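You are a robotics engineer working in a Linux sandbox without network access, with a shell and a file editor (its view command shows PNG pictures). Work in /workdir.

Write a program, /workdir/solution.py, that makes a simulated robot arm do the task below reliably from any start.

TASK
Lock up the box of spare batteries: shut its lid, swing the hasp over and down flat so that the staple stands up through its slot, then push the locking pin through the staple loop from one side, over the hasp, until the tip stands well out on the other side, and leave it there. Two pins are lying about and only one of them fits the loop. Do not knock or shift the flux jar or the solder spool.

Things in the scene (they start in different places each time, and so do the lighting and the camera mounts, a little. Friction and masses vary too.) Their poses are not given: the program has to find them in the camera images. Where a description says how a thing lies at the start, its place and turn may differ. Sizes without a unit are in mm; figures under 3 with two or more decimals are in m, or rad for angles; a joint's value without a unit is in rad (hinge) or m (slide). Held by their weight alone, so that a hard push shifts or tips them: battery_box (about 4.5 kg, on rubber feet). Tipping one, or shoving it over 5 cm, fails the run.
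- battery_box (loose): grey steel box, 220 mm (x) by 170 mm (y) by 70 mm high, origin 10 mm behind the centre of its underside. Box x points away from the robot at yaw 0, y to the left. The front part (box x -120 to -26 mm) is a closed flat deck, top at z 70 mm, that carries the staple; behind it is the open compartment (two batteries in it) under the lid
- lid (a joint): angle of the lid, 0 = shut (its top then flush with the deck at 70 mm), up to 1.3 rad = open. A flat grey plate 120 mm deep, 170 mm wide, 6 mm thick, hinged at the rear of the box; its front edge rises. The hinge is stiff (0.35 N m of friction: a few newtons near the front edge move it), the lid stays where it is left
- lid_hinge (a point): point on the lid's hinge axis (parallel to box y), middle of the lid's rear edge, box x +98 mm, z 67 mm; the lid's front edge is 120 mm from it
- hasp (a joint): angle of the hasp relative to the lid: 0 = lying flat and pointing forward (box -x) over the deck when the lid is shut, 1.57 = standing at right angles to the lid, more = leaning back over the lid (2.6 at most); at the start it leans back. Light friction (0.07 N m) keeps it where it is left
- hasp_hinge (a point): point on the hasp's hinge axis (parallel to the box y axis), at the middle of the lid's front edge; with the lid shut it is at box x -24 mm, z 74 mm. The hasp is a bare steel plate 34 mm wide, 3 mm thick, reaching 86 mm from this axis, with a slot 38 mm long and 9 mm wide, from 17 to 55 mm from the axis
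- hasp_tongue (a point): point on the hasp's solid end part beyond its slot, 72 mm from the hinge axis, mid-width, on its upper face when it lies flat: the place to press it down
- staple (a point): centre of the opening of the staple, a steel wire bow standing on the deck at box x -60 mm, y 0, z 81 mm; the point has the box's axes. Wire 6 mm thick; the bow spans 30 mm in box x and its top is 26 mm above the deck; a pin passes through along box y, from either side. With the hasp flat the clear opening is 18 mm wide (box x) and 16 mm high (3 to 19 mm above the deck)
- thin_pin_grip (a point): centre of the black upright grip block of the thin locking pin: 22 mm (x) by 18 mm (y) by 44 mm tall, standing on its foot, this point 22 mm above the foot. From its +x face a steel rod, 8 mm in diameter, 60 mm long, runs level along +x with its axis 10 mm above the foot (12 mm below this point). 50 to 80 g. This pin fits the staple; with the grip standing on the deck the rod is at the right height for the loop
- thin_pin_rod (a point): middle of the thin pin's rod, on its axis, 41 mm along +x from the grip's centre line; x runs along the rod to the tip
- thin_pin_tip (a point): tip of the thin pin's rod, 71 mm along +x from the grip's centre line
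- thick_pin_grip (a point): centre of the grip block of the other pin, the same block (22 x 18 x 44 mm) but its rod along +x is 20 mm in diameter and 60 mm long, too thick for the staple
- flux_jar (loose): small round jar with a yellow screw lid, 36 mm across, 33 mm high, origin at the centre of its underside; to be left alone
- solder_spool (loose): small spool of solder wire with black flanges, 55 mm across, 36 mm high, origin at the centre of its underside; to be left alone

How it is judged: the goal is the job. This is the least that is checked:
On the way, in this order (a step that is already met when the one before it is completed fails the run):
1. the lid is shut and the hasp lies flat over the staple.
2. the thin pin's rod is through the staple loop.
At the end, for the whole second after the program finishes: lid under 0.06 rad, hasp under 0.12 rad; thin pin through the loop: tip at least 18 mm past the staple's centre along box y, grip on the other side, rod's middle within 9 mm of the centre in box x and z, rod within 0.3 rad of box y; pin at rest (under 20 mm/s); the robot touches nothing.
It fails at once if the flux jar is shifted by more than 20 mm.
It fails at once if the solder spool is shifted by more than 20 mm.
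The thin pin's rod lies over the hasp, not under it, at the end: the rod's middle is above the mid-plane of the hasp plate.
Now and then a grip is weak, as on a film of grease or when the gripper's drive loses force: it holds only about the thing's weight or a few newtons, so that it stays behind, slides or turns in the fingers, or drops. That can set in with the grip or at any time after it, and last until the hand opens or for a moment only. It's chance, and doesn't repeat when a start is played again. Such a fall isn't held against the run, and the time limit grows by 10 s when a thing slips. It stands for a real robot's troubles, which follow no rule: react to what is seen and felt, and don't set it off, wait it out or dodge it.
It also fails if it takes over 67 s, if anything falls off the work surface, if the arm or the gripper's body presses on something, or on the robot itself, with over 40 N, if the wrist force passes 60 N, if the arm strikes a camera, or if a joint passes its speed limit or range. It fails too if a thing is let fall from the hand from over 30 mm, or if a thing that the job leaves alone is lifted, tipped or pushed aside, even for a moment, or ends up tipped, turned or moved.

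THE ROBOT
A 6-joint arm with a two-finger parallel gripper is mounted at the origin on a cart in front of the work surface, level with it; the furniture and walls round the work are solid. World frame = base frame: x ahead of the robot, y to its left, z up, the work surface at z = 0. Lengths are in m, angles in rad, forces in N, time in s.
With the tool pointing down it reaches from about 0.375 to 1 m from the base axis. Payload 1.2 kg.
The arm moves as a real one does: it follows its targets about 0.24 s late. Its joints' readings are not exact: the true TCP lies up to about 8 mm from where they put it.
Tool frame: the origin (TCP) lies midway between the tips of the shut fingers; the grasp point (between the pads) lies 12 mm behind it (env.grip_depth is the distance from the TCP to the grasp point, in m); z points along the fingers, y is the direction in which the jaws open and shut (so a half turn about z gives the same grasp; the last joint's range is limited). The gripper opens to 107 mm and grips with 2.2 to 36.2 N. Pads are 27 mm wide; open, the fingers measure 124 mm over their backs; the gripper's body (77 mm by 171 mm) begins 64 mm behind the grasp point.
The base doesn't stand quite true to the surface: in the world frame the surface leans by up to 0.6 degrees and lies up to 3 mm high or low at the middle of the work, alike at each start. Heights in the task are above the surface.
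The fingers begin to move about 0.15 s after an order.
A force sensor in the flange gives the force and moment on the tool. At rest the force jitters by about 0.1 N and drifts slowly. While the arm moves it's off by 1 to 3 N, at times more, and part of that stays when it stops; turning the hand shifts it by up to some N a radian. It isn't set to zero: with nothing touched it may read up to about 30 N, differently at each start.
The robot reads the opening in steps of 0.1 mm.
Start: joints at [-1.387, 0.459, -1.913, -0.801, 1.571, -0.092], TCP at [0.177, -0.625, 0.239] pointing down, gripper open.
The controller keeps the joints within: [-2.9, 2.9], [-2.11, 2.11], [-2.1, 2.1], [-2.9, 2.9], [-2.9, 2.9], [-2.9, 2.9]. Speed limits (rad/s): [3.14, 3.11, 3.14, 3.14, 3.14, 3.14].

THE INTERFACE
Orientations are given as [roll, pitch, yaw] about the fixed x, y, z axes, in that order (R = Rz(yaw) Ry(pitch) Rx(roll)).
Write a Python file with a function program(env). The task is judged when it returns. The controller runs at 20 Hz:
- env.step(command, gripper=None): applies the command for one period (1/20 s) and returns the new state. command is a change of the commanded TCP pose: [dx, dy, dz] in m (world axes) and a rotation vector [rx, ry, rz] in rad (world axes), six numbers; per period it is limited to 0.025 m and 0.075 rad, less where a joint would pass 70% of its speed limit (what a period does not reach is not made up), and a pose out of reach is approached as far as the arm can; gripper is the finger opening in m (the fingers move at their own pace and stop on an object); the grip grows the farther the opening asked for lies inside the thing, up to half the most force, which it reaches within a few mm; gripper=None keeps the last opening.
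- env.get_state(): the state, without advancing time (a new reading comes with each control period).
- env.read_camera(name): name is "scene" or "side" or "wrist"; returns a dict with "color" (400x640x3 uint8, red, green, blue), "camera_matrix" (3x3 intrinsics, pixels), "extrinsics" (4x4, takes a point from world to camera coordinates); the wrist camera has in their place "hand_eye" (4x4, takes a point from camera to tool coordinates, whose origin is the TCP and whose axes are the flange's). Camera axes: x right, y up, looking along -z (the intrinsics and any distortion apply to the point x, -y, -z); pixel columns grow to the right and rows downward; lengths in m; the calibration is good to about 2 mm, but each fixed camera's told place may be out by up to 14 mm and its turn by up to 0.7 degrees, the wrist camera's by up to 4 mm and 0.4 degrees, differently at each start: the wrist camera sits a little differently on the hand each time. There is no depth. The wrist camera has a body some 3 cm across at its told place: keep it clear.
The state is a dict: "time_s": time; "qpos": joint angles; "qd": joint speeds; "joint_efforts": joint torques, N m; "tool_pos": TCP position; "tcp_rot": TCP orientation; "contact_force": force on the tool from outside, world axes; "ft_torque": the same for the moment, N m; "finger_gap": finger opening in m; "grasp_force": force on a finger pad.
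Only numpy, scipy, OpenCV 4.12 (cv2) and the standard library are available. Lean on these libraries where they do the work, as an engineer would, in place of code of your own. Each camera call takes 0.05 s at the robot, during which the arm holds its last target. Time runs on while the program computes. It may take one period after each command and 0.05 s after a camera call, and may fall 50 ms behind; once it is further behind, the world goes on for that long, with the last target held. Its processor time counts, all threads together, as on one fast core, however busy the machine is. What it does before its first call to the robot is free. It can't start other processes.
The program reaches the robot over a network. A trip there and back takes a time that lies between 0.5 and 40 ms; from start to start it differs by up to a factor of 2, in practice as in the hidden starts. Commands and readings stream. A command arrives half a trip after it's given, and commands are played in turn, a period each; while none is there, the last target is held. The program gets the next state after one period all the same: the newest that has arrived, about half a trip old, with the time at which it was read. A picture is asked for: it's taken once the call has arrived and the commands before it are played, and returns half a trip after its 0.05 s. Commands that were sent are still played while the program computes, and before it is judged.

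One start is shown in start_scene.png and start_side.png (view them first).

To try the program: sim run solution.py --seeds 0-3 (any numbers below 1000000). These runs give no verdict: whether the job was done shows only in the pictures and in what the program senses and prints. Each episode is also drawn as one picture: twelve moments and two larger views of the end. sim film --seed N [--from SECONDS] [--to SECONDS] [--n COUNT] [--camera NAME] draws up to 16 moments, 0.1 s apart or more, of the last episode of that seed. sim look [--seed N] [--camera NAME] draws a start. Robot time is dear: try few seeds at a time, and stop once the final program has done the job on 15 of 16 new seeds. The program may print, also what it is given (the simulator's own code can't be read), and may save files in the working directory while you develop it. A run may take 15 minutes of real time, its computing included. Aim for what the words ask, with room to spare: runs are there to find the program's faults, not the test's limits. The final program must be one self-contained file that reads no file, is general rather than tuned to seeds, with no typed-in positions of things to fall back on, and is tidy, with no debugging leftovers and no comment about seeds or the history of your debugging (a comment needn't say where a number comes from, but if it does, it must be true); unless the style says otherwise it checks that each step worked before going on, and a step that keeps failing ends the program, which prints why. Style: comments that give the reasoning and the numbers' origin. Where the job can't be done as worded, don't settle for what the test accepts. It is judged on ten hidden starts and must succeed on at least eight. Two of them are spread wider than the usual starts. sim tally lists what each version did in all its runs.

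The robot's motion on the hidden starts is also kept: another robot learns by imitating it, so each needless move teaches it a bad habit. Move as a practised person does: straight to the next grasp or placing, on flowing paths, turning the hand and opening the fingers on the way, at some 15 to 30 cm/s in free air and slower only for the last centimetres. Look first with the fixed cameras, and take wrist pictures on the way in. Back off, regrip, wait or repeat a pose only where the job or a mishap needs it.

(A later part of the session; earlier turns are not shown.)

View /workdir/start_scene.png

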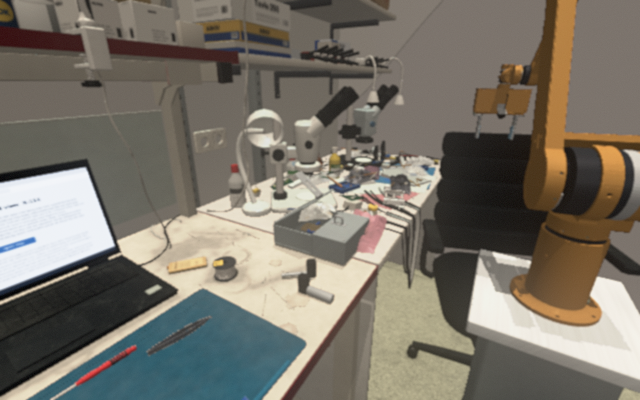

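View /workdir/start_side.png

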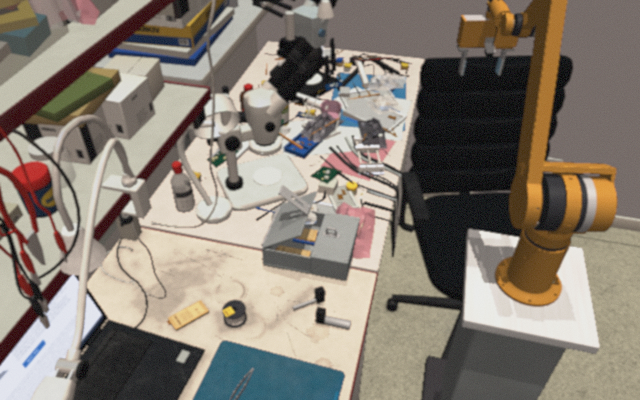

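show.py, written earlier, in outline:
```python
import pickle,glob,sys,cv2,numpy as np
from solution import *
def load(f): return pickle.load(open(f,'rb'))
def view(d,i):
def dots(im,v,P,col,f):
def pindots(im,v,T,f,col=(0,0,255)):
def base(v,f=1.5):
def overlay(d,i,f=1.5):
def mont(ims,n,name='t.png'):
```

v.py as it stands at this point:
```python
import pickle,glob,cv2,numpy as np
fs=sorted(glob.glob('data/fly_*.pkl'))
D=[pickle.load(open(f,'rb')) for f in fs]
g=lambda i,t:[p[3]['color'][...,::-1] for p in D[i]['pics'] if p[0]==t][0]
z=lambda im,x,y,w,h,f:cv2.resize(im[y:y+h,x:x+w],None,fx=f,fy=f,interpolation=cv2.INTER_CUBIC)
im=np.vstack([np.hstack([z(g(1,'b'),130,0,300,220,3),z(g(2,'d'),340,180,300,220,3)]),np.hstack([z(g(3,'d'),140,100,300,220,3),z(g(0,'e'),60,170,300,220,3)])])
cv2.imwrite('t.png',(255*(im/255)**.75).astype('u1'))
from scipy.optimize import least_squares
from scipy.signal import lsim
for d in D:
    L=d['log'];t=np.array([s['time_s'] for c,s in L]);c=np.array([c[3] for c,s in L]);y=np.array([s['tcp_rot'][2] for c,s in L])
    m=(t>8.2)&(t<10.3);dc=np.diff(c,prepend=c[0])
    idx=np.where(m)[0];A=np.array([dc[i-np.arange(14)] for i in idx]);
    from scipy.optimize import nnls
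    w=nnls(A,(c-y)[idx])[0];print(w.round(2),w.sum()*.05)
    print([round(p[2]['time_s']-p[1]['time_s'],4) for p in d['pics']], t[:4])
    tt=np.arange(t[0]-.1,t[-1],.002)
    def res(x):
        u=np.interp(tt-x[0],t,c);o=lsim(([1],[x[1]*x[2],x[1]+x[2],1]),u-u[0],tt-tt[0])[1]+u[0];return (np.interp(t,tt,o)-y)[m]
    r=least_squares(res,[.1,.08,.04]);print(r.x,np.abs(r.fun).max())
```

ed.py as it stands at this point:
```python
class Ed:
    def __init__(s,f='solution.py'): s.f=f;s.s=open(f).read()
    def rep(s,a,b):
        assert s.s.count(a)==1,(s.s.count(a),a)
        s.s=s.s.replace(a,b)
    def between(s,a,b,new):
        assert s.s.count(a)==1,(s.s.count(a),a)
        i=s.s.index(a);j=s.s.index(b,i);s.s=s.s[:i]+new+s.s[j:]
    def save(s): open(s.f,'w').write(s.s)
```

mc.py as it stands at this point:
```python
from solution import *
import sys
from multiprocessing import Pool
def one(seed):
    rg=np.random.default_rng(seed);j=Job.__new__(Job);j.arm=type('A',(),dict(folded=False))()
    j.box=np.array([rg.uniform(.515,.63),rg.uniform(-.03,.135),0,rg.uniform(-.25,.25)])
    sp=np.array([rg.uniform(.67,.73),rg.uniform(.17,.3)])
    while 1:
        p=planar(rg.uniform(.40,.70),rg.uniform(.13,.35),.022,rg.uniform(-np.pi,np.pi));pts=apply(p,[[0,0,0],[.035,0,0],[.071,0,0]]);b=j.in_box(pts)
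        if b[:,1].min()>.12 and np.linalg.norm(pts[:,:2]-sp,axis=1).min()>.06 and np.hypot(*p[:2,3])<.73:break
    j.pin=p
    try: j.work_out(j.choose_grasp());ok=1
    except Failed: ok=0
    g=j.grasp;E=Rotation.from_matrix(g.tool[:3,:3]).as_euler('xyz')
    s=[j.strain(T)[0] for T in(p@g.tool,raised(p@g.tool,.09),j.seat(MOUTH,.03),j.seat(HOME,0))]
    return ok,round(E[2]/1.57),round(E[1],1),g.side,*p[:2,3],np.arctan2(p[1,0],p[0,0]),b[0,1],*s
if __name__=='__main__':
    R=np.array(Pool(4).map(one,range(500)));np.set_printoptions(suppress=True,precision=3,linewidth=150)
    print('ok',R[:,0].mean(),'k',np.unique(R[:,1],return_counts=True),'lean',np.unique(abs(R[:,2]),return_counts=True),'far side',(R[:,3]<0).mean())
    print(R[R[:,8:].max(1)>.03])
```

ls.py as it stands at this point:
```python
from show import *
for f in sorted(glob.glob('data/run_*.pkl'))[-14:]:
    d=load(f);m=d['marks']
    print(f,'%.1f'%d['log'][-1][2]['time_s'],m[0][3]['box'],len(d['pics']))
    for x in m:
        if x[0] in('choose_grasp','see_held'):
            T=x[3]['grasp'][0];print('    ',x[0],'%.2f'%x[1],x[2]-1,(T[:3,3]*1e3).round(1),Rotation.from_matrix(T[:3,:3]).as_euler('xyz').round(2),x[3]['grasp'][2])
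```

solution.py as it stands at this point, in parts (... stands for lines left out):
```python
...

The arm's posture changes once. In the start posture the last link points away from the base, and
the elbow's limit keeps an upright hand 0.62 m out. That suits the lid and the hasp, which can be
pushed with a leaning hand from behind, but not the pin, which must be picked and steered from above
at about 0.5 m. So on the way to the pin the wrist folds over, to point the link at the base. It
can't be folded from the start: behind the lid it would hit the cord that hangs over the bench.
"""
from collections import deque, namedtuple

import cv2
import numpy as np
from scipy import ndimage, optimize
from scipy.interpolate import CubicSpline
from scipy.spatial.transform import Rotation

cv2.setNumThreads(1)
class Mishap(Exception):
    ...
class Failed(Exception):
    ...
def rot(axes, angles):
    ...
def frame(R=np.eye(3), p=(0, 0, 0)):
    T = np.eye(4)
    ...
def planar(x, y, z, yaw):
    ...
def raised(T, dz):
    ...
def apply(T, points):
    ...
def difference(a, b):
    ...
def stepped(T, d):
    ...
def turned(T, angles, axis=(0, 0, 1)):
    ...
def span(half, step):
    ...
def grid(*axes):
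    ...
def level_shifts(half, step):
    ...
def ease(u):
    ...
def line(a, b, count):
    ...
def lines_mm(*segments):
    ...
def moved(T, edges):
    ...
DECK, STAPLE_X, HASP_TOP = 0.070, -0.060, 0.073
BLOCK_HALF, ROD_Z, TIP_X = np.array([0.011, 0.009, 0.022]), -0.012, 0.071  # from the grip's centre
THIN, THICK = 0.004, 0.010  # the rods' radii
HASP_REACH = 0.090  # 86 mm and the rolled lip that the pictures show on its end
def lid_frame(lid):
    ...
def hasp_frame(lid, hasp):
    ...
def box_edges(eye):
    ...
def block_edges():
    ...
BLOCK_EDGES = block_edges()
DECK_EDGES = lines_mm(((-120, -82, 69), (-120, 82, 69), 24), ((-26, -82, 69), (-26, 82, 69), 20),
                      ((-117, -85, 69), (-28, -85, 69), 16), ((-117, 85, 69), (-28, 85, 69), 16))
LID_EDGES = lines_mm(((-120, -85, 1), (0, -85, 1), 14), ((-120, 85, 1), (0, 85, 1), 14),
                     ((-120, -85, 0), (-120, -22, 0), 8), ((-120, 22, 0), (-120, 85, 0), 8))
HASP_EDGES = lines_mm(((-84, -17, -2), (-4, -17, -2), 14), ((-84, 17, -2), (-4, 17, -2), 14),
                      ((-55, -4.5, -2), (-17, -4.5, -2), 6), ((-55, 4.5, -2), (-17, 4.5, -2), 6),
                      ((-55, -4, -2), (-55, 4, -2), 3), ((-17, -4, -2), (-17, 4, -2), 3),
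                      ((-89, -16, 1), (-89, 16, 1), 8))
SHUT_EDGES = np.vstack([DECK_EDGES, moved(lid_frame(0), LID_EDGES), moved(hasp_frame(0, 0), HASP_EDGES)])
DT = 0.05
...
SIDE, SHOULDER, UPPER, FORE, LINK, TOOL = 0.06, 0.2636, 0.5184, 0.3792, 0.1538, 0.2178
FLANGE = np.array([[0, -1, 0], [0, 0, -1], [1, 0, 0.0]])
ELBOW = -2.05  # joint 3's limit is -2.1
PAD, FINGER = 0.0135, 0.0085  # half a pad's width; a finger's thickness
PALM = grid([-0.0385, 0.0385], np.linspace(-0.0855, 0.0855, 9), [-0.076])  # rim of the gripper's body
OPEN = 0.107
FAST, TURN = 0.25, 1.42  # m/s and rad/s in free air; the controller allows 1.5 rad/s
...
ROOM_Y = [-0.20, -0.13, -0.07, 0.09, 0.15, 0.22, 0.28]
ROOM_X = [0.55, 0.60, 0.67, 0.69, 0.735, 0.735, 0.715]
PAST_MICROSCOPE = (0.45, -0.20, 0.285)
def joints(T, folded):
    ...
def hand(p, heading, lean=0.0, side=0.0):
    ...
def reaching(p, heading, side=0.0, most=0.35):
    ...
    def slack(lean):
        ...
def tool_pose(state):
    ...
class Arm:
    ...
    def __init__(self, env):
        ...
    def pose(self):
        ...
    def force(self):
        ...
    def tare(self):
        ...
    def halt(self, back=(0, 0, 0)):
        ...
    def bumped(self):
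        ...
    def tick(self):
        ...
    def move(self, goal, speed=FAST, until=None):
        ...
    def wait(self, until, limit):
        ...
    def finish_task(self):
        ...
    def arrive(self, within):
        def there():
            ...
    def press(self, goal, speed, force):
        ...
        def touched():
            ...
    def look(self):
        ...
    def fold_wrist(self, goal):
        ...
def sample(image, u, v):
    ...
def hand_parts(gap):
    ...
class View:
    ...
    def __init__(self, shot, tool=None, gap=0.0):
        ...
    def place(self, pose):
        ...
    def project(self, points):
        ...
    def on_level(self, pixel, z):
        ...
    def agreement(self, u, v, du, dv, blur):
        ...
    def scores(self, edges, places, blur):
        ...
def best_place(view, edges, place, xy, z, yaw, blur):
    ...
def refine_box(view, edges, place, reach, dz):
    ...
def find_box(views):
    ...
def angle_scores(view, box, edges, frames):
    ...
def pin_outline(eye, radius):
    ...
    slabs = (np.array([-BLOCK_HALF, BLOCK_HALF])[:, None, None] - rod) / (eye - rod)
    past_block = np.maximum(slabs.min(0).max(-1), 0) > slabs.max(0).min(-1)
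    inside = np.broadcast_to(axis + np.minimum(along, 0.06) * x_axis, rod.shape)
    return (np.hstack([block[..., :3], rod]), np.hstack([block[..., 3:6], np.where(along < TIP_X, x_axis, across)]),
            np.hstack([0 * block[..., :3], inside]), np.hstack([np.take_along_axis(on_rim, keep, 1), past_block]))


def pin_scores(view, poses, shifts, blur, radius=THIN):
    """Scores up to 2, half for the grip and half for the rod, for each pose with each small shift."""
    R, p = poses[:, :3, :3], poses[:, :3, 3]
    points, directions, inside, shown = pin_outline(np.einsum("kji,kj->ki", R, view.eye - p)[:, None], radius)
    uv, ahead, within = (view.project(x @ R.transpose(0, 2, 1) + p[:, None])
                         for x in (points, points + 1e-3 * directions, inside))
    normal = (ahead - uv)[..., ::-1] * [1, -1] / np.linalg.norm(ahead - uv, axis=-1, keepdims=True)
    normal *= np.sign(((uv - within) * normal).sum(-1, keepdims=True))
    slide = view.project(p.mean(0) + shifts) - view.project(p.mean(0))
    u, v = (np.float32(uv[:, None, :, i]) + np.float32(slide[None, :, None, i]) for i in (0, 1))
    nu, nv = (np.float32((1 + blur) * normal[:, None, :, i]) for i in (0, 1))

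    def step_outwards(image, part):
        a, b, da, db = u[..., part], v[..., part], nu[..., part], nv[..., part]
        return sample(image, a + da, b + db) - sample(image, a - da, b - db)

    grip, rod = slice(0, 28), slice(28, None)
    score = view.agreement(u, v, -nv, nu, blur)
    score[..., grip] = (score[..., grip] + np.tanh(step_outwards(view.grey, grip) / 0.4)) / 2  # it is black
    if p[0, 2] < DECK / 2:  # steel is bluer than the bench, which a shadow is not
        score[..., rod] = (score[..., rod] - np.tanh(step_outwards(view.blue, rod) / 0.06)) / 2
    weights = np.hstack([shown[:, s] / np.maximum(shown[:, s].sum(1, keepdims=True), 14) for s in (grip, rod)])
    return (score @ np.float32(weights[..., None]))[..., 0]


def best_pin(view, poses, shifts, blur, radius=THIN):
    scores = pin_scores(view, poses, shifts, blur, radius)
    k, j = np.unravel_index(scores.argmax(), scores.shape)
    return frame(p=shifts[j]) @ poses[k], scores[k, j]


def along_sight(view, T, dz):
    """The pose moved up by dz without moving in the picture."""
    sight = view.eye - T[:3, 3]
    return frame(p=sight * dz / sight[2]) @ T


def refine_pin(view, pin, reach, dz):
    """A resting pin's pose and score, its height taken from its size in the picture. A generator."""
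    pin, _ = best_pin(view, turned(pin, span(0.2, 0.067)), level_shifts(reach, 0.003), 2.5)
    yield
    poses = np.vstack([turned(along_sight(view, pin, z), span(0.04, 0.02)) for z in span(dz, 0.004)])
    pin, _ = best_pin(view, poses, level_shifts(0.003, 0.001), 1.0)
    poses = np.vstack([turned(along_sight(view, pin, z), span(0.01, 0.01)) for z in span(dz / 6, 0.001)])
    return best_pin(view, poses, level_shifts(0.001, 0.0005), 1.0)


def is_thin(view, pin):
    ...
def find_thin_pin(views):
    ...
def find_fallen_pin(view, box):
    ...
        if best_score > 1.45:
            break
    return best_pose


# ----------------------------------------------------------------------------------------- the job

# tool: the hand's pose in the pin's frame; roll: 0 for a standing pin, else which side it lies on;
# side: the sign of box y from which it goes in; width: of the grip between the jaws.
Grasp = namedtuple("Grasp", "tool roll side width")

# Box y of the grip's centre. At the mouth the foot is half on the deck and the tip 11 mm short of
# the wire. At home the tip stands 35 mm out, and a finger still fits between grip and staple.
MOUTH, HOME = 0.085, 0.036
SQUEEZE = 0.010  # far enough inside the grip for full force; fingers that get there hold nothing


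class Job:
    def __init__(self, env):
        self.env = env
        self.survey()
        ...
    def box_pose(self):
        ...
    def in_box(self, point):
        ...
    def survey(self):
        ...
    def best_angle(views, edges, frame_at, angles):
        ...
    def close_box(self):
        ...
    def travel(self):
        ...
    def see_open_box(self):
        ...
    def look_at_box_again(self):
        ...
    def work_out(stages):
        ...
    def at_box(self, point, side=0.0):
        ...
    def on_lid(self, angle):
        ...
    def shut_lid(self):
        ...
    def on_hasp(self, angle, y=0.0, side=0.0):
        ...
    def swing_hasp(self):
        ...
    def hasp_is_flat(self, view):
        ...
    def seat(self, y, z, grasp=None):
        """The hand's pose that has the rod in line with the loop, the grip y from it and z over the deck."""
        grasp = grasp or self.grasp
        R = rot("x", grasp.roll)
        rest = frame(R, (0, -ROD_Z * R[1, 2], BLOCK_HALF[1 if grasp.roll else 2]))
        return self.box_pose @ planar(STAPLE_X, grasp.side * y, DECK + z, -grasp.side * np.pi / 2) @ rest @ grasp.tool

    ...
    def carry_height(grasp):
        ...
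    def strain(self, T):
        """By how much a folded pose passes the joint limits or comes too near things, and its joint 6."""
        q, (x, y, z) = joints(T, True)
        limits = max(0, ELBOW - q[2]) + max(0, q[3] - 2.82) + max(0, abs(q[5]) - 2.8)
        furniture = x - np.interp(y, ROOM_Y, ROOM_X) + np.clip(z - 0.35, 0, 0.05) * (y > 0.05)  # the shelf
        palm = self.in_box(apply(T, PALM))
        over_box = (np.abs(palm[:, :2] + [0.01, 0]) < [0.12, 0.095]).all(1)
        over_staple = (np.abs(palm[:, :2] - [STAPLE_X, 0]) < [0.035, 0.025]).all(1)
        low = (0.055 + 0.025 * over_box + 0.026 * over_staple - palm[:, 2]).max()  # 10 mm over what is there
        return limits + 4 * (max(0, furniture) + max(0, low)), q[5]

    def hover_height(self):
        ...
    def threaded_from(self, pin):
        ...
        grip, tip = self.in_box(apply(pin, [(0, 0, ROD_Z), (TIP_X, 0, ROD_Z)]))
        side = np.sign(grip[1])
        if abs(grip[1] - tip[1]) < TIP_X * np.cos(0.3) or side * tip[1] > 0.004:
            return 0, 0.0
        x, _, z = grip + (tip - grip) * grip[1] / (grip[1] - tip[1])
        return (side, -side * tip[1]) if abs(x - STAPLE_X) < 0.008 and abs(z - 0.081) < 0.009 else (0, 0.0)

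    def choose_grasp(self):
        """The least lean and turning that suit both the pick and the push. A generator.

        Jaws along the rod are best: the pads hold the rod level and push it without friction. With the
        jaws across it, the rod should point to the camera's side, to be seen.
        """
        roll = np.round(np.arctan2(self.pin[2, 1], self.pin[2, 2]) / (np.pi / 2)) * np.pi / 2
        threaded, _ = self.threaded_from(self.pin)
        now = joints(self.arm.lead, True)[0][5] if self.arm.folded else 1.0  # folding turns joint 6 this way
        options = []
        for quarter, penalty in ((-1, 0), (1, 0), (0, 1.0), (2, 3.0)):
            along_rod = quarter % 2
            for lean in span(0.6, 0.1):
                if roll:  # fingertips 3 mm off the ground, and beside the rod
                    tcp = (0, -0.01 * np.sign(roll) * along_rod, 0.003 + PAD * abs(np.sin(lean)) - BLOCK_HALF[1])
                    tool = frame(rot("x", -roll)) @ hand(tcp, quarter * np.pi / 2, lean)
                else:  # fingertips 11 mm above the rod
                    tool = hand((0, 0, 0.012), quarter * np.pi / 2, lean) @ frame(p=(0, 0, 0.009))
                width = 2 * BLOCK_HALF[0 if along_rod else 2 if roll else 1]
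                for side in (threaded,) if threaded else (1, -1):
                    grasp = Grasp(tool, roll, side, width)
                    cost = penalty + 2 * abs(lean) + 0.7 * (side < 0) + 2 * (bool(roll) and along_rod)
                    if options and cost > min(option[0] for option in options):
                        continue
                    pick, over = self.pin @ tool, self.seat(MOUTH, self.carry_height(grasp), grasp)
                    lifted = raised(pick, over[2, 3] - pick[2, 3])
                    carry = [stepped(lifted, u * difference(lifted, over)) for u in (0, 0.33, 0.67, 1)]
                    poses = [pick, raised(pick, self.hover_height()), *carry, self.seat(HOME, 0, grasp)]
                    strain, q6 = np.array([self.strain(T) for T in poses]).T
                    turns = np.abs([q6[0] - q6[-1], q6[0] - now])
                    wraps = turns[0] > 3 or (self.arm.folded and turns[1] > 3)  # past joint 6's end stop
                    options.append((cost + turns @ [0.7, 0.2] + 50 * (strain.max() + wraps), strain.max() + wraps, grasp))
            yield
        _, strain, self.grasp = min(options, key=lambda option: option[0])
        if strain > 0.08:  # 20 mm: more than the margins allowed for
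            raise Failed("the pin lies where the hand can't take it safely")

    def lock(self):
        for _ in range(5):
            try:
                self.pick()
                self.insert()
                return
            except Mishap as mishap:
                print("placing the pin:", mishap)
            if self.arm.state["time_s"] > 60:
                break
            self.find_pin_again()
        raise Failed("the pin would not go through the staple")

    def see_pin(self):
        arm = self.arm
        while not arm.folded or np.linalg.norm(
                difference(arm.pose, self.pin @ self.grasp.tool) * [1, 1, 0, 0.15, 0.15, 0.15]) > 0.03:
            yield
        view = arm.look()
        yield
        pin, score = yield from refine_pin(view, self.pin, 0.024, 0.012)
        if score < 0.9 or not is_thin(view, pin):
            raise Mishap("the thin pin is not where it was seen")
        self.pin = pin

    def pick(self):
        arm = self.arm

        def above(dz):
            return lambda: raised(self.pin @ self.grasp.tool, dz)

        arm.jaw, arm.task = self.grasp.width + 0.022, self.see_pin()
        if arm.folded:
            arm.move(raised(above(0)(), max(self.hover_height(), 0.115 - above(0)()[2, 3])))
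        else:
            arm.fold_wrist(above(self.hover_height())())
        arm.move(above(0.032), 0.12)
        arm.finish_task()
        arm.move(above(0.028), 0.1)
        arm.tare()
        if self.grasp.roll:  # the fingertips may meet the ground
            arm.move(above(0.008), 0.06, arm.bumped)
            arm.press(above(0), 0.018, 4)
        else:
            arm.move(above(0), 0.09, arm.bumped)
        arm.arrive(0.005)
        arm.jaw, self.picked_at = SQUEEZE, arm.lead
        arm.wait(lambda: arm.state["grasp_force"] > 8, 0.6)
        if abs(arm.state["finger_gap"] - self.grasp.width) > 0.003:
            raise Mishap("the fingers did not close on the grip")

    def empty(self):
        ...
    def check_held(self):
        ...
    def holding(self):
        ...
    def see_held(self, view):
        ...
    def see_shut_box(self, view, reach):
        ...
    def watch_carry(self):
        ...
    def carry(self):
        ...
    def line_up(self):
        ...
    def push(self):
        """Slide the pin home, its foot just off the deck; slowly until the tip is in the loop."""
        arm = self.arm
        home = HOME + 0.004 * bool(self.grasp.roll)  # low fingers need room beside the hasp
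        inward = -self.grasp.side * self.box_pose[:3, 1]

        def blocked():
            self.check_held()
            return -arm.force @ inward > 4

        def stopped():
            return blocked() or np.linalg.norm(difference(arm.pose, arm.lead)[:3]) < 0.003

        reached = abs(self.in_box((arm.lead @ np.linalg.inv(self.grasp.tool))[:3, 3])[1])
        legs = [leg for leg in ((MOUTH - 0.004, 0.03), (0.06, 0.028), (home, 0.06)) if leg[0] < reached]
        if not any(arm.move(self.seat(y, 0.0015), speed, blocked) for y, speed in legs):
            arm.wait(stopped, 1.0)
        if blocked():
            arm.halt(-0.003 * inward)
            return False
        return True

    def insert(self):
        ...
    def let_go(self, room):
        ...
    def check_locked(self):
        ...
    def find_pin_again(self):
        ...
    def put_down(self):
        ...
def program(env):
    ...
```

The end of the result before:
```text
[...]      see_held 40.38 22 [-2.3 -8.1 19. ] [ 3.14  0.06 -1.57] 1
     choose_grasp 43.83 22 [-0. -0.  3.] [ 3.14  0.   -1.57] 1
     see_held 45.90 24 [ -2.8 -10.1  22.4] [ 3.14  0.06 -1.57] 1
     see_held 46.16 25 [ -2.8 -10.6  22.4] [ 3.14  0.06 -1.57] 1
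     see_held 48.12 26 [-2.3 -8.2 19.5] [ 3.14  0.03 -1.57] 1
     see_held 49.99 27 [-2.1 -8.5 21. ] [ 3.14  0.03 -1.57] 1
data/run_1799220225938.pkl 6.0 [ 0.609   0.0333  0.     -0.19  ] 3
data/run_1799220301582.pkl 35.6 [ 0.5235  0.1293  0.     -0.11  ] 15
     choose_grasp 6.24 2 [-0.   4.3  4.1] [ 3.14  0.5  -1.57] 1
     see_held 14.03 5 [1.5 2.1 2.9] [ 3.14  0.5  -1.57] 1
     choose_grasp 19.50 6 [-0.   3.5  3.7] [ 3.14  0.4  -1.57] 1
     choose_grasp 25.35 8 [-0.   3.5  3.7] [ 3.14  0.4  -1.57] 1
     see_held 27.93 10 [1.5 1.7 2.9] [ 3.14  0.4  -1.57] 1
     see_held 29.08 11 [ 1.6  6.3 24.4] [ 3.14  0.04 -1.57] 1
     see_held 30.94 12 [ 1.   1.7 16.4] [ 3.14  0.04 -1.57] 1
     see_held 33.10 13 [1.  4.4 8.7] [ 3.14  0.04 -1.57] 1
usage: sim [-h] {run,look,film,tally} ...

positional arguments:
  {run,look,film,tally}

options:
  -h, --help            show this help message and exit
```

```bash
cd /workdir && cat > v.py <<'E'
from show import *
ims=[]
for f,idx in(('run_1799220217090',(4,5,6,7)),('run_1799220301582',(4,5,10,11)),('run_1799220128273',(4,5,6,7))):
    d=load('data/%s.pkl'%f)
    ims+= [overlay(d,i,0.75) for i in idx]
mont(ims,4)
E
python v.py
```

View /workdir/t.png

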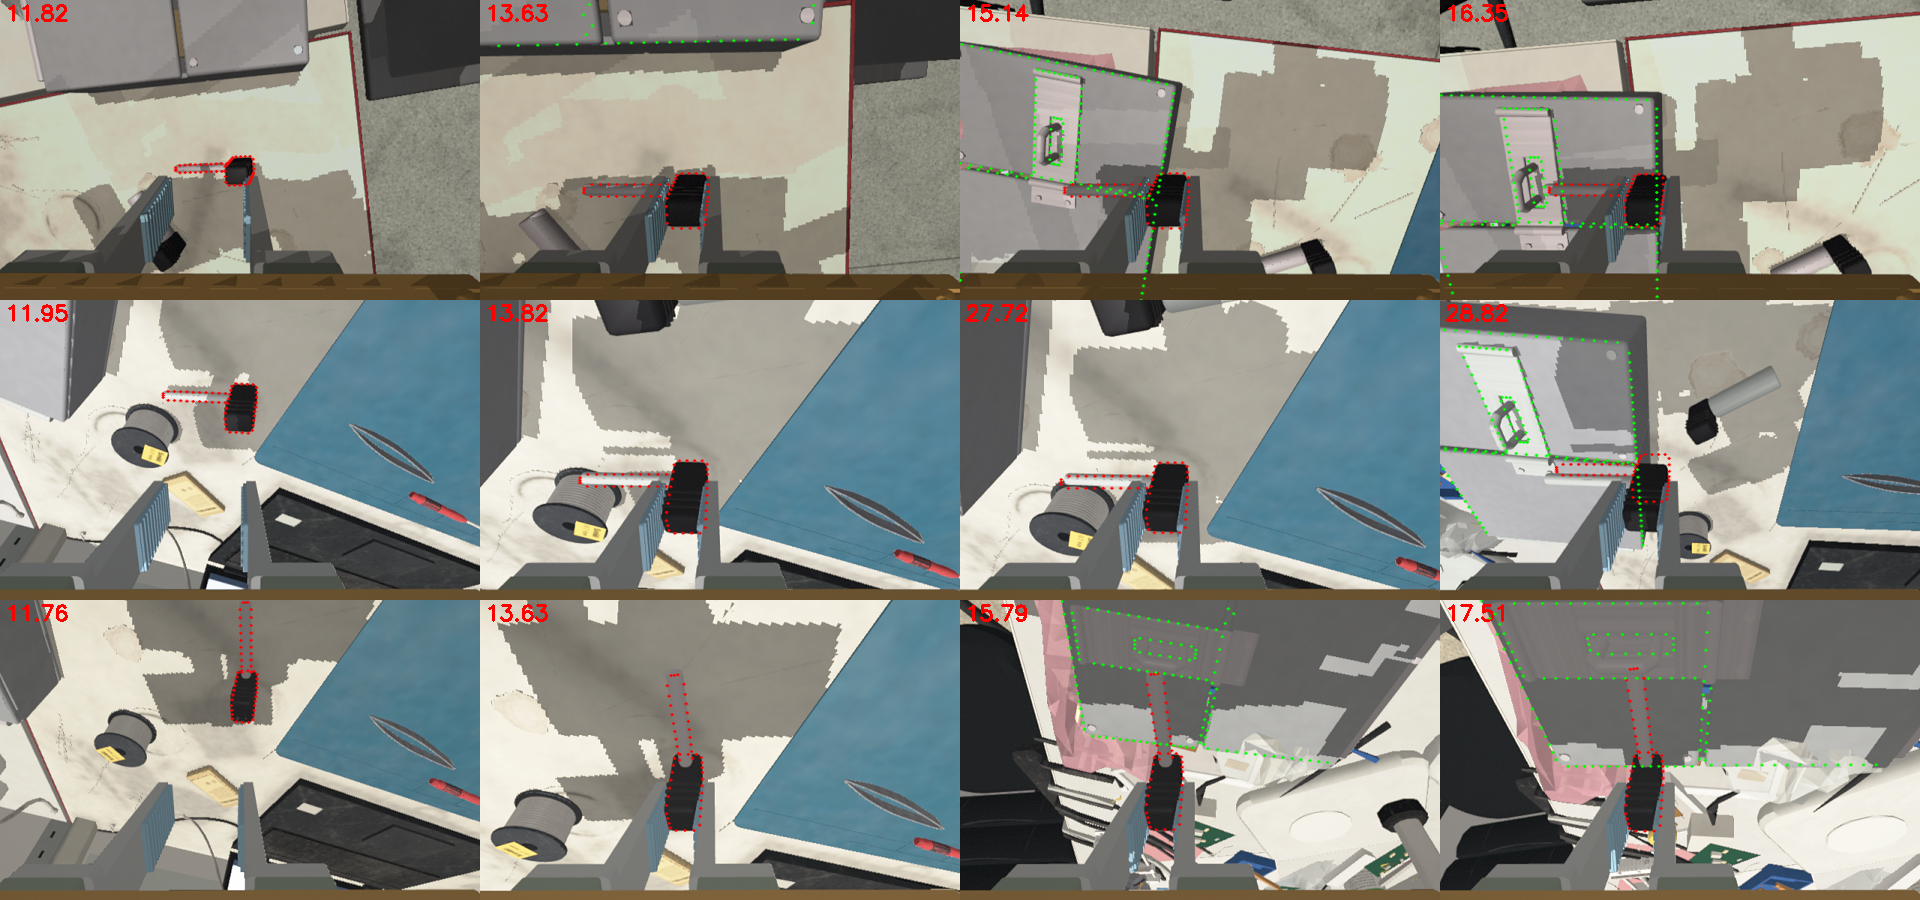

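```bash
cd /workdir && cp solution.py sol_v1.py && cat > e1.py <<'E'
from ed import Ed
e=Ed()
e.rep('''# tool: the hand's pose in the pin's frame; roll: 0 for a standing pin, else which side it lies on;
# side: the sign of box y from which it goes in; width: of the grip between the jaws.
Grasp = namedtuple("Grasp", "tool roll side width")
''','''# tool: the hand's pose in the pin's frame; roll: the pin's turn about its rod as it goes in;
# side: the sign of box y from which it goes in; width: of the grip between the jaws.
Grasp = namedtuple("Grasp", "tool roll side width")
''')
e.rep('''        rest = frame(R, (0, -ROD_Z * R[1, 2], BLOCK_HALF[1 if grasp.roll else 2]))
''','''        rest = frame(R, (0, -ROD_Z * R[1, 2], np.abs(R[2]) @ BLOCK_HALF))
''')
e.rep("np.clip(z - 0.35, 0, 0.05)","np.clip(z - 0.37, 0, 0.05)")
e.between("    def choose_grasp(self):","    def lock(self):",'''    def grasp_options(self):
        """Every way to take the pin and put it in, each with a cost for its awkwardness.

        Jaws along the rod are best: the pads hold the rod level and push it without friction. With the
        jaws across it, the rod should point to the camera's side, to be seen. A standing pin may go in
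        rolled a little, which spares the wrist; let go from 0.2 rad, it rocks back onto its foot.
        """
        roll = np.round(np.arctan2(self.pin[2, 1], self.pin[2, 2]) / (np.pi / 2)) * np.pi / 2
        threaded, _ = self.threaded_from(self.pin)
        for (quarter, penalty), lean in product(((-1, 0), (1, 0), (0, 1.0), (2, 3.0)), span(0.6, 0.1)):
            along_rod, corner = quarter % 2, PAD * abs(np.sin(lean))
            if roll:  # the pads' lower corner 3 mm off the ground, and beside the rod
                tcp = (0, -0.01 * np.sign(roll) * along_rod, 0.003 + corner - BLOCK_HALF[1])
            else:  # that corner 11 mm above the rod
                tcp = (0, 0, 0.003 + corner)
            tool = frame(rot("x", -roll)) @ hand(tcp, quarter * np.pi / 2, lean)
            width = 2 * BLOCK_HALF[0 if along_rod else 2 if roll else 1]
            for side, tilt in product((threaded,) if threaded else (1, -1), (0,) if roll or threaded else TILTS):
                cost = penalty + 2 * abs(lean) + 0.7 * (side < 0) + 2 * (bool(roll) and along_rod) + 7 * abs(tilt)
                yield cost, Grasp(tool, roll + tilt, side, width)

    def choose_grasp(self):
        """The least lean and turning that suit both the pick and the push. A generator."""
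        now = joints(self.arm.lead, True)[0][5] if self.arm.folded else 1.0  # folding turns joint 6 this way
        best_cost, best_strain = np.inf, np.inf
        for count, (cost, grasp) in enumerate(sorted(self.grasp_options(), key=lambda option: option[0])):
            if cost > best_cost:
                break
            if count % 10 == 0:
                yield
            pick, over = self.pin @ grasp.tool, self.seat(MOUTH, self.carry_height(grasp), grasp)
            lifted = raised(pick, over[2, 3] - pick[2, 3])
            carry = [stepped(lifted, u * difference(lifted, over)) for u in np.linspace(0, 1, 5)]
            poses = [pick, raised(pick, self.hover_height()), *carry, self.seat(HOME, 0, grasp)]
            strains, q6 = np.array([self.strain(T) for T in poses]).T
            turns = np.abs([q6[0] - q6[-1], q6[0] - now])
            strain = strains.max() + (turns[0] > 3 or (self.arm.folded and turns[1] > 3))  # past joint 6's stop
            cost += turns @ [0.7, 0.2] + 50 * strain
            if cost < best_cost:
                best_cost, best_strain, self.grasp = cost, strain, grasp
        if best_strain > 0.08:  # 20 mm: more than the margins allowed for
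            raise Failed("the pin lies where the hand can't take it safely")

''')
e.rep("from collections import deque, namedtuple\n","from collections import deque, namedtuple\nfrom itertools import product\n")
e.rep("SQUEEZE = 0.010","TILTS = (0, -0.2, 0.2)\nSQUEEZE = 0.010")
e.save()
E
python e1.py; cat > mc.py <<'E'
import solution
from solution import *
import sys,time
from multiprocessing import Pool
if len(sys.argv)>1: solution.TILTS=eval(sys.argv[1])
def case(box,p):
    j=Job.__new__(Job);j.arm=type('A',(),dict(folded=False))();j.box=np.array(box);j.pin=p
    t=time.process_time()
    try: j.work_out(j.choose_grasp());ok=1
    except Failed: ok=0
    t=time.process_time()-t
    g=j.grasp;E=Rotation.from_matrix(g.tool[:3,:3]).as_euler('xyz')
    s=[j.strain(T)[0] for T in(p@g.tool,raised(p@g.tool,.09),j.seat(MOUTH,.03),j.seat(HOME,0))]
    return ok,round(E[2]/1.57),round(E[1],1),g.side,g.roll,*p[:2,3],np.arctan2(p[1,0],p[0,0]),*j.in_box(p[:3,3])[:2],t,*s
def one(seed):
    rg=np.random.default_rng(seed)
    box=np.array([rg.uniform(.505,.635),rg.uniform(-.03,.135),0,rg.uniform(-.27,.27)])
    sp=np.array([rg.uniform(.67,.73),rg.uniform(.17,.3)])
    while 1:
        p=planar(rg.uniform(.39,.70),rg.uniform(.13,.35),.022,rg.uniform(-np.pi,np.pi));pts=apply(p,[[0,0,0],[.035,0,0],[.071,0,0]]);b=apply(np.linalg.inv(planar(*box)),pts)
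        d=np.linalg.norm(np.maximum(np.abs(b[:,:2]+[.01,0])-[.11,.085],0),axis=1)
        if d.min()>.035 and np.linalg.norm(pts[:,:2]-sp,axis=1).min()>.06 and np.hypot(*p[:2,3])<.74:break
    return case(box,p)
if __name__=='__main__':
    np.set_printoptions(suppress=True,precision=3,linewidth=170)
    print(np.array([case([.532,.075,0,-.065],planar(.68,.168,.022,1.48)),case([.607,.034,0,-.2],planar(.587,.217,.022,2.97))]))
    R=np.array(Pool(4).map(one,range(600)))
    print('ok',R[:,0].mean(),'k',np.unique(R[:,1],return_counts=True),'lean',np.unique(abs(R[:,2]),return_counts=True),'far side',(R[:,3]<0).mean(),'tilt',(R[:,4]!=0).mean(),'t',R[:,10].max(), 'strain>.04',(R[:,11:].max(1)>.04).mean())
    print(R[R[:,11:].max(1)>.05])
E
export OMP_NUM_THREADS=1; python mc.py "(0,)"; python mc.py
```

```text
[[ 1.     1.     0.6   -1.     0.     0.68   0.168  1.48   0.142  0.102  0.502  0.026  0.     0.     0.   ]
 [ 0.    -1.     0.1    1.     0.     0.587  0.217  2.97  -0.056  0.175  0.64   0.087  0.087  0.041  0.028]]
ok 0.9883333333333333 k (array([-1.,  0.,  1.,  2.]), array([330,  31, 229,  10])) lean (array([0. , 0.1, 0.2, 0.3, 0.4, 0.5, 0.6]), array([200,  97, 115,  62,  42,  40,  44])) far side 0.41 tilt 0.0 t 0.7222237729999961 strain>.04 0.028333333333333332
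[[ 1.     1.     0.6   -1.     0.     0.432  0.282  2.147 -0.145  0.308  0.695  0.     0.     0.068  0.   ]
 [ 1.     0.     0.6   -1.     0.     0.683  0.265 -3.125  0.091  0.141  0.394  0.026  0.     0.058  0.   ]
 [ 0.    -1.     0.6    1.     0.     0.659  0.202 -2.453  0.085  0.184  0.309  0.112  0.112  0.     0.   ]
 [ 1.    -1.     0.6    1.     0.     0.656  0.166 -1.018  0.127  0.16   0.359  0.032  0.055  0.     0.007]
 [ 0.    -1.     0.1    1.     0.     0.601  0.234 -2.948  0.005  0.206  0.597  0.14   0.14   0.023  0.064]
 [ 0.     1.     0.6   -1.     0.     0.689  0.14   0.835  0.159  0.1    0.667  0.07   0.07   0.     0.   ]
 [ 1.     1.     0.6   -1.     0.     0.635  0.317  2.801 -0.031  0.232  0.367  0.052  0.052  0.     0.   ]
 [ 0.     0.     0.6   -1.     0.     0.626  0.259  2.994  0.06   0.252  0.513  0.     0.     0.112  0.067]
 [ 0.    -1.    -0.6   -1.     0.     0.638  0.215  2.435  0.062  0.228  0.604  0.053  0.057  0.11   0.089]
 [ 0.    -1.     0.     1.     0.     0.614  0.218 -3.109 -0.005  0.175  0.371  0.17   0.17   0.122  0.14 ]
 [ 1.    -1.     0.2    1.     0.     0.591  0.176 -3.064 -0.016  0.194  0.472  0.066  0.066  0.     0.   ]
 [ 1.    -1.     0.6    1.     0.     0.637  0.174 -2.559 -0.003  0.186  0.625  0.062  0.062  0.     0.   ]
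 [ 1.     1.     0.6   -1.     0.     0.65   0.295  0.716  0.019  0.175  0.722  0.065  0.065  0.     0.   ]
 [ 0.     1.     0.5   -1.     0.     0.621  0.28   3.031  0.014  0.218  0.438  0.154  0.154  0.     0.   ]]
[[ 1.     1.     0.6   -1.     0.     0.68   0.168  1.48   0.142  0.102  0.911  0.026  0.     0.     0.   ]
 [ 1.     0.     0.1    1.     0.2    0.587  0.217  2.97  -0.056  0.175  1.213  0.     0.     0.     0.   ]]
ok 0.9966666666666667 k (array([-1.,  0.,  1.,  2.]), array([327,  36, 227,  10])) lean (array([0. , 0.1, 0.2, 0.3, 0.4, 0.5, 0.6]), array([200,  97, 116,  62,  44,  43,  38])) far side 0.4066666666666667 tilt 0.02666666666666667 t 2.084037088999999 strain>.04 0.013333333333333334
[[ 1.     0.     0.6   -1.     0.     0.683  0.265 -3.125  0.091  0.141  1.628  0.026  0.     0.058  0.   ]
 [ 0.    -1.     0.6    1.     0.     0.659  0.202 -2.453  0.085  0.184  1.822  0.112  0.112  0.     0.   ]
 [ 1.    -1.     0.6    1.     0.     0.656  0.166 -1.018  0.127  0.16   1.941  0.032  0.055  0.     0.007]
 [ 0.     1.     0.6   -1.     0.     0.689  0.14   0.835  0.159  0.1    1.963  0.07   0.07   0.     0.   ]
 [ 1.    -1.     0.6    1.     0.     0.637  0.174 -2.559 -0.003  0.186  1.661  0.062  0.062  0.     0.   ]
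 [ 1.     1.     0.6   -1.     0.     0.65   0.295  0.716  0.019  0.175  1.888  0.065  0.065  0.     0.   ]]
```

```bash
cd /workdir && cat > e2.py <<'E'
from ed import Ed
e=Ed()
e.between("            if count % 10 == 0:","        if best_strain > 0.08:",'''            if count % 6 == 0:
                yield
            pick, over = self.pin @ grasp.tool, self.seat(MOUTH, self.carry_height(grasp), grasp)
            strains, q6 = np.array([self.strain(T) for T in (pick, self.seat(HOME, 0, grasp))]).T
            turns = np.abs([q6[0] - q6[1], q6[0] - now])
            strain = strains.max() + (turns[0] > 3 or (self.arm.folded and turns[1] > 3))  # past joint 6's stop
            cost += turns @ [0.7, 0.2]
            if cost + 50 * strain < best_cost:
                lifted = raised(pick, over[2, 3] - pick[2, 3])
                way = [stepped(lifted, u * difference(lifted, over)) for u in np.linspace(0, 1, 5)]
                strain = max(strain, *(self.strain(T)[0] for T in [raised(pick, self.hover_height()), *way]))
            if cost + 50 * strain < best_cost:
                best_cost, best_strain, self.grasp = cost + 50 * strain, strain, grasp
''')
e.rep("TILTS = (0, -0.2, 0.2)\n","")
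e.rep("""            for side, tilt in product((threaded,) if threaded else (1, -1), (0,) if roll or threaded else TILTS):
""","""            tilts = (0,) if roll or threaded else (0, -0.2, 0.2)
            for side, tilt in product((threaded,) if threaded else (1, -1), tilts):
""")
e.rep('''Grasp = namedtuple("Grasp", "tool roll side width")
''','''class Grasp(namedtuple("Grasp", "tool roll side width")):
    """tool: the hand's pose in the pin's frame; roll: the pin's turn about its rod as it goes in;
    side: the sign of box y from which it goes in; width: of the grip between the jaws."""

    @property
    def lying(self):
        return abs(self.roll) > 1

''')
e.rep('''# tool: the hand's pose in the pin's frame; roll: the pin's turn about its rod as it goes in;
# side: the sign of box y from which it goes in; width: of the grip between the jaws.
''','')
e.rep("if self.grasp.roll:  # the fingertips","if self.grasp.lying:  # the fingertips")
e.rep("0.004 * bool(self.grasp.roll)","0.004 * self.grasp.lying")
# rod weight
e.rep('''def pin_scores(view, poses, shifts, blur, radius=THIN):
    """Scores up to 2, half for the grip and half for the rod, for each pose with each small shift."""''','''def pin_scores(view, poses, shifts, blur, radius=THIN, rod_weight=1.0):
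    """A score for each pose with each small shift: up to 1 for the grip, plus up to 1 for the rod."""''')
e.rep('''    weights = np.hstack([shown[:, s] / np.maximum(shown[:, s].sum(1, keepdims=True), 14) for s in (grip, rod)])
''','''    weights = np.hstack([weight * shown[:, part] / np.maximum(shown[:, part].sum(1, keepdims=True), 14)
                         for part, weight in ((grip, 1), (rod, rod_weight))])
''')
e.rep('''def best_pin(view, poses, shifts, blur, radius=THIN):
    scores = pin_scores(view, poses, shifts, blur, radius)''','''def best_pin(view, poses, shifts, blur, radius=THIN, rod_weight=1.0):
    scores = pin_scores(view, poses, shifts, blur, radius, rod_weight)''')
e.rep('''def refine_pin(view, pin, reach, dz):''','''def refine_pin(view, pin, reach, dz, turn):''')
e.rep("turned(pin, span(0.2, 0.067)), level_shifts(reach","turned(pin, span(turn, 0.067)), level_shifts(reach")
e.rep("refine_pin(view, self.pin, 0.024, 0.012)","refine_pin(view, self.pin, 0.024, 0.012, 0.2)")
e.save()
E
python e2.py; sed -i 's/^if len(sys.argv)>1.*//' mc.py; OMP_NUM_THREADS=1 python mc.py | head -4
cat > v.py <<'E'
from show import *
# block-only score landscape in held pictures
for f in sorted(glob.glob('data/run_*.pkl'))[-12:]:
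    d=load(f);prev=None
    for m in d['marks']:
        if m[0]=='choose_grasp': tool=m[3]['grasp'][0];first=True
        if m[0]=='see_held':
            v=view(d,m[2]-1);pin=v.tool@np.linalg.inv(tool);ax=v.tool[:3,:3]
            T,s=best_pin(v,pin[None],level_shifts(.009,.0015),1.5,THIN,.3)
            T,s=best_pin(v,T[None],level_shifts(.0015,.0005),1.,THIN,.5)
            g=pin_scores(v,T[None],np.zeros((1,3)),1.,THIN,0)[0,0];r=pin_scores(v,T[None],np.zeros((1,3)),1.,THIN,1)[0,0]-g
            Tg,sg=best_pin(v,T[None],level_shifts(.003,.0005),1.,THIN,0)
            Tr,sr=best_pin(v,T[None],level_shifts(.002,.0005),1.,THIN,20)
            print(f[-10:-4],'%.1f'%m[1],((T[:3,3]-pin[:3,3])@ax*1e3).round(1),'grip %.2f rod %.2f'%(g,r),'griponly',((Tg[:3,3]-T[:3,3])@ax*1e3).round(1)[:2],'rodonly',((Tr[:3,3]-T[:3,3])@ax*1e3).round(1)[:2])
E
python v.py
```

```text
[[ 1.     1.     0.6   -1.     0.     0.68   0.168  1.48   0.142  0.102  0.237  0.026  0.     0.     0.   ]
 [ 1.     0.     0.1    1.     0.2    0.587  0.217  2.97  -0.056  0.175  0.176  0.     0.     0.     0.   ]]
ok 0.9966666666666667 k (array([-1.,  0.,  1.,  2.]), array([327,  36, 227,  10])) lean (array([0. , 0.1, 0.2, 0.3, 0.4, 0.5, 0.6]), array([200,  97, 116,  62,  44,  43,  38])) far side 0.4066666666666667 tilt 0.02666666666666667 t 0.7335980709999994 strain>.04 0.013333333333333334
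[[ 1.     0.     0.6   -1.     0.     0.683  0.265 -3.125  0.091  0.141  0.499  0.026  0.     0.058  0.   ]
018132 13.7 [ 0.1  1.6 -0. ] grip 0.51 rod 0.53 griponly [0. 0.] rodonly [ 0.1 -0.5]
018132 15.0 [0.5 1.4 0. ] grip 0.52 rod 0.38 griponly [-0.5  0.2] rodonly [ 0.3 -0.6]
018132 16.3 [0.3 1.5 0. ] grip 0.52 rod 0.37 griponly [0. 0.] rodonly [ 0.9 -0.7]
031146 17.5 [-0.7 -2.8  0. ] grip 0.51 rod 0.62 griponly [-0.1  0.5] rodonly [0. 0.]
031146 19.0 [-0.5 -2.5 -0. ] grip 0.50 rod 0.55 griponly [-0.5 -0. ] rodonly [ 0.  -1.5]
031146 20.4 [-1.1 -2.7 -0. ] grip 0.50 rod 0.47 griponly [0. 0.] rodonly [-0.2 -2.1]
125685 13.7 [ 0.4 -0.3 -0.2] grip 0.57 rod 0.76 griponly [0.3 0.4] rodonly [ 0.1 -0.7]
125685 15.0 [ 0.4 -0.1 -0.2] grip 0.56 rod 0.62 griponly [0.1 0.5] rodonly [-0.1 -0.5]
125685 16.1 [ 4.4  1.2 -1.9] grip 0.48 rod 0.49 griponly [0. 0.] rodonly [0.6 0.9]
128273 13.8 [ 1.  -0.2 -0.5] grip 0.57 rod 0.35 griponly [-0.4 -0.2] rodonly [-1.9  0.3]
128273 16.1 [ 0.9 -0.3 -0.5] grip 0.56 rod 0.64 griponly [-0.4 -0.1] rodonly [-0.1  0.5]
128273 17.7 [ 0.9  0.  -0.5] grip 0.53 rod 0.71 griponly [ 0.  -0.5] rodonly [1.3 0. ]
167024 14.0 [ 0.6 -1.3  0. ] grip 0.52 rod 0.66 griponly [0.2 0.5] rodonly [ 0.3 -0.6]
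167024 15.0 [ 0.8 -1.2 -0. ] grip 0.50 rod 0.55 griponly [0.1 0.5] rodonly [-0.2 -1. ]
167024 16.4 [ 0.3 -1.5  0. ] grip 0.47 rod 0.52 griponly [0.6 0.4] rodonly [0. 0.]
207569 21.9 [-0.4 -1.8 -0. ] grip 0.49 rod 0.56 griponly [-0.2  0.5] rodonly [-0.3 -0.7]
207569 23.6 [-0.5 -1.7 -0. ] grip 0.50 rod 0.34 griponly [-0.2  0.5] rodonly [-0.2 -1.1]
207569 25.0 [-0.4 -1.5 -0. ] grip 0.48 rod 0.38 griponly [0. 0.] rodonly [ 0.2 -2. ]
213328 22.0 [ 1.1  2.3 -0.2] grip 0.51 rod 0.59 griponly [0. 0.] rodonly [ 0.2 -0.7]
213328 23.4 [ 1.   2.3 -0.2] grip 0.49 rod 0.42 griponly [0. 0.] rodonly [ 0.6 -0.4]
213328 24.7 [ 1.2  2.2 -0.2] grip 0.49 rod 0.44 griponly [0. 0.] rodonly [ 0.2 -1.5]
215402 12.9 [ 2.  -1.8 -1.4] grip 0.62 rod 0.76 griponly [0.2 0.4] rodonly [-0.2 -0.4]
215402 15.1 [ 1.4 -1.8 -1. ] grip 0.59 rod 0.77 griponly [0.5 0.4] rodonly [-0.1 -0.5]
215402 16.4 [ 1.9 -1.3 -1.3] grip 0.59 rod 0.60 griponly [ 0.4 -0.1] rodonly [-0.5 -0.4]
217090 13.8 [0.7 1.4 0. ] grip 0.44 rod 0.57 griponly [-0.4  0.6] rodonly [-0.1 -0.5]
217090 15.4 [0.3 2.  0. ] grip 0.41 rod 0.51 griponly [ 0.1 -0.5] rodonly [0.4 1. ]
217090 16.5 [0.1 1.  0. ] grip 0.37 rod 0.43 griponly [-1.   0.1] rodonly [ 0.8 -2.1]
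217090 18.8 [ 0.2  2.  -0. ] grip 0.39 rod 0.41 griponly [0. 0.] rodonly [ 0.4 -0.6]
217090 25.0 [1.2 1.9 0. ] grip 0.47 rod 0.48 griponly [0. 0.] rodonly [ 0.4 -0.6]
217090 25.2 [ 1.2  1.9 -0. ] grip 0.46 rod 0.42 griponly [0. 0.] rodonly [0. 0.]
217090 27.1 [ 1.7  1.8 -0.1] grip 0.41 rod 0.48 griponly [-2.  -0.3] rodonly [-0.1 -1. ]
217090 32.9 [0.7 1.4 0. ] grip 0.47 rod 0.39 griponly [0. 0.] rodonly [ 0.4 -1.1]
217090 33.1 [ 0.7  1.4 -0. ] grip 0.48 rod 0.33 griponly [0. 0.] rodonly [ 0.5 -0.1]
217090 34.9 [ 0.6  0.9 -0. ] grip 0.45 rod 0.38 griponly [0.1 0.5] rodonly [ 0.8 -2.1]
217090 37.6 [ 0.6  0.9 -0. ] grip 0.43 rod 0.40 griponly [0.1 0.5] rodonly [ 0.8 -1.6]
217090 40.4 [ 0.6  0.9 -0. ] grip 0.43 rod 0.40 griponly [0.1 0.5] rodonly [ 0.9 -1.1]
217090 45.9 [0.8 1.9 0. ] grip 0.46 rod 0.51 griponly [0. 0.] rodonly [0. 0.]
217090 46.2 [ 0.7  1.9 -0. ] grip 0.46 rod 0.39 griponly [0. 0.] rodonly [0. 0.]
217090 48.1 [ 0.2  1.5 -0. ] grip 0.44 rod 0.41 griponly [-0.5  0.1] rodonly [ 0.8 -1.6]
217090 50.0 [ 0.7  1.9 -0. ] grip 0.46 rod 0.44 griponly [0. 0.] rodonly [ 0.4 -1. ]
301582 14.0 [-3.3  1.3  1.7] grip 0.45 rod 0.65 griponly [-2.  -0.9] rodonly [ 1.  -0.1]
301582 27.9 [-2.1  1.9  0.7] grip 0.43 rod 0.54 griponly [-0.9 -0.3] rodonly [1.  1.4]
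301582 29.1 [-2.7  1.7  1. ] grip 0.42 rod 0.44 griponly [-0.5  0. ] rodonly [1.5 1.4]
301582 30.9 [-2.3  1.8 -0. ] grip 0.46 rod 0.44 griponly [0. 0.] rodonly [1.6 0.3]
301582 33.1 [-2.2  1.9 -0. ] grip 0.45 rod 0.39 griponly [0. 0.] rodonly [1.2 1.3]
```

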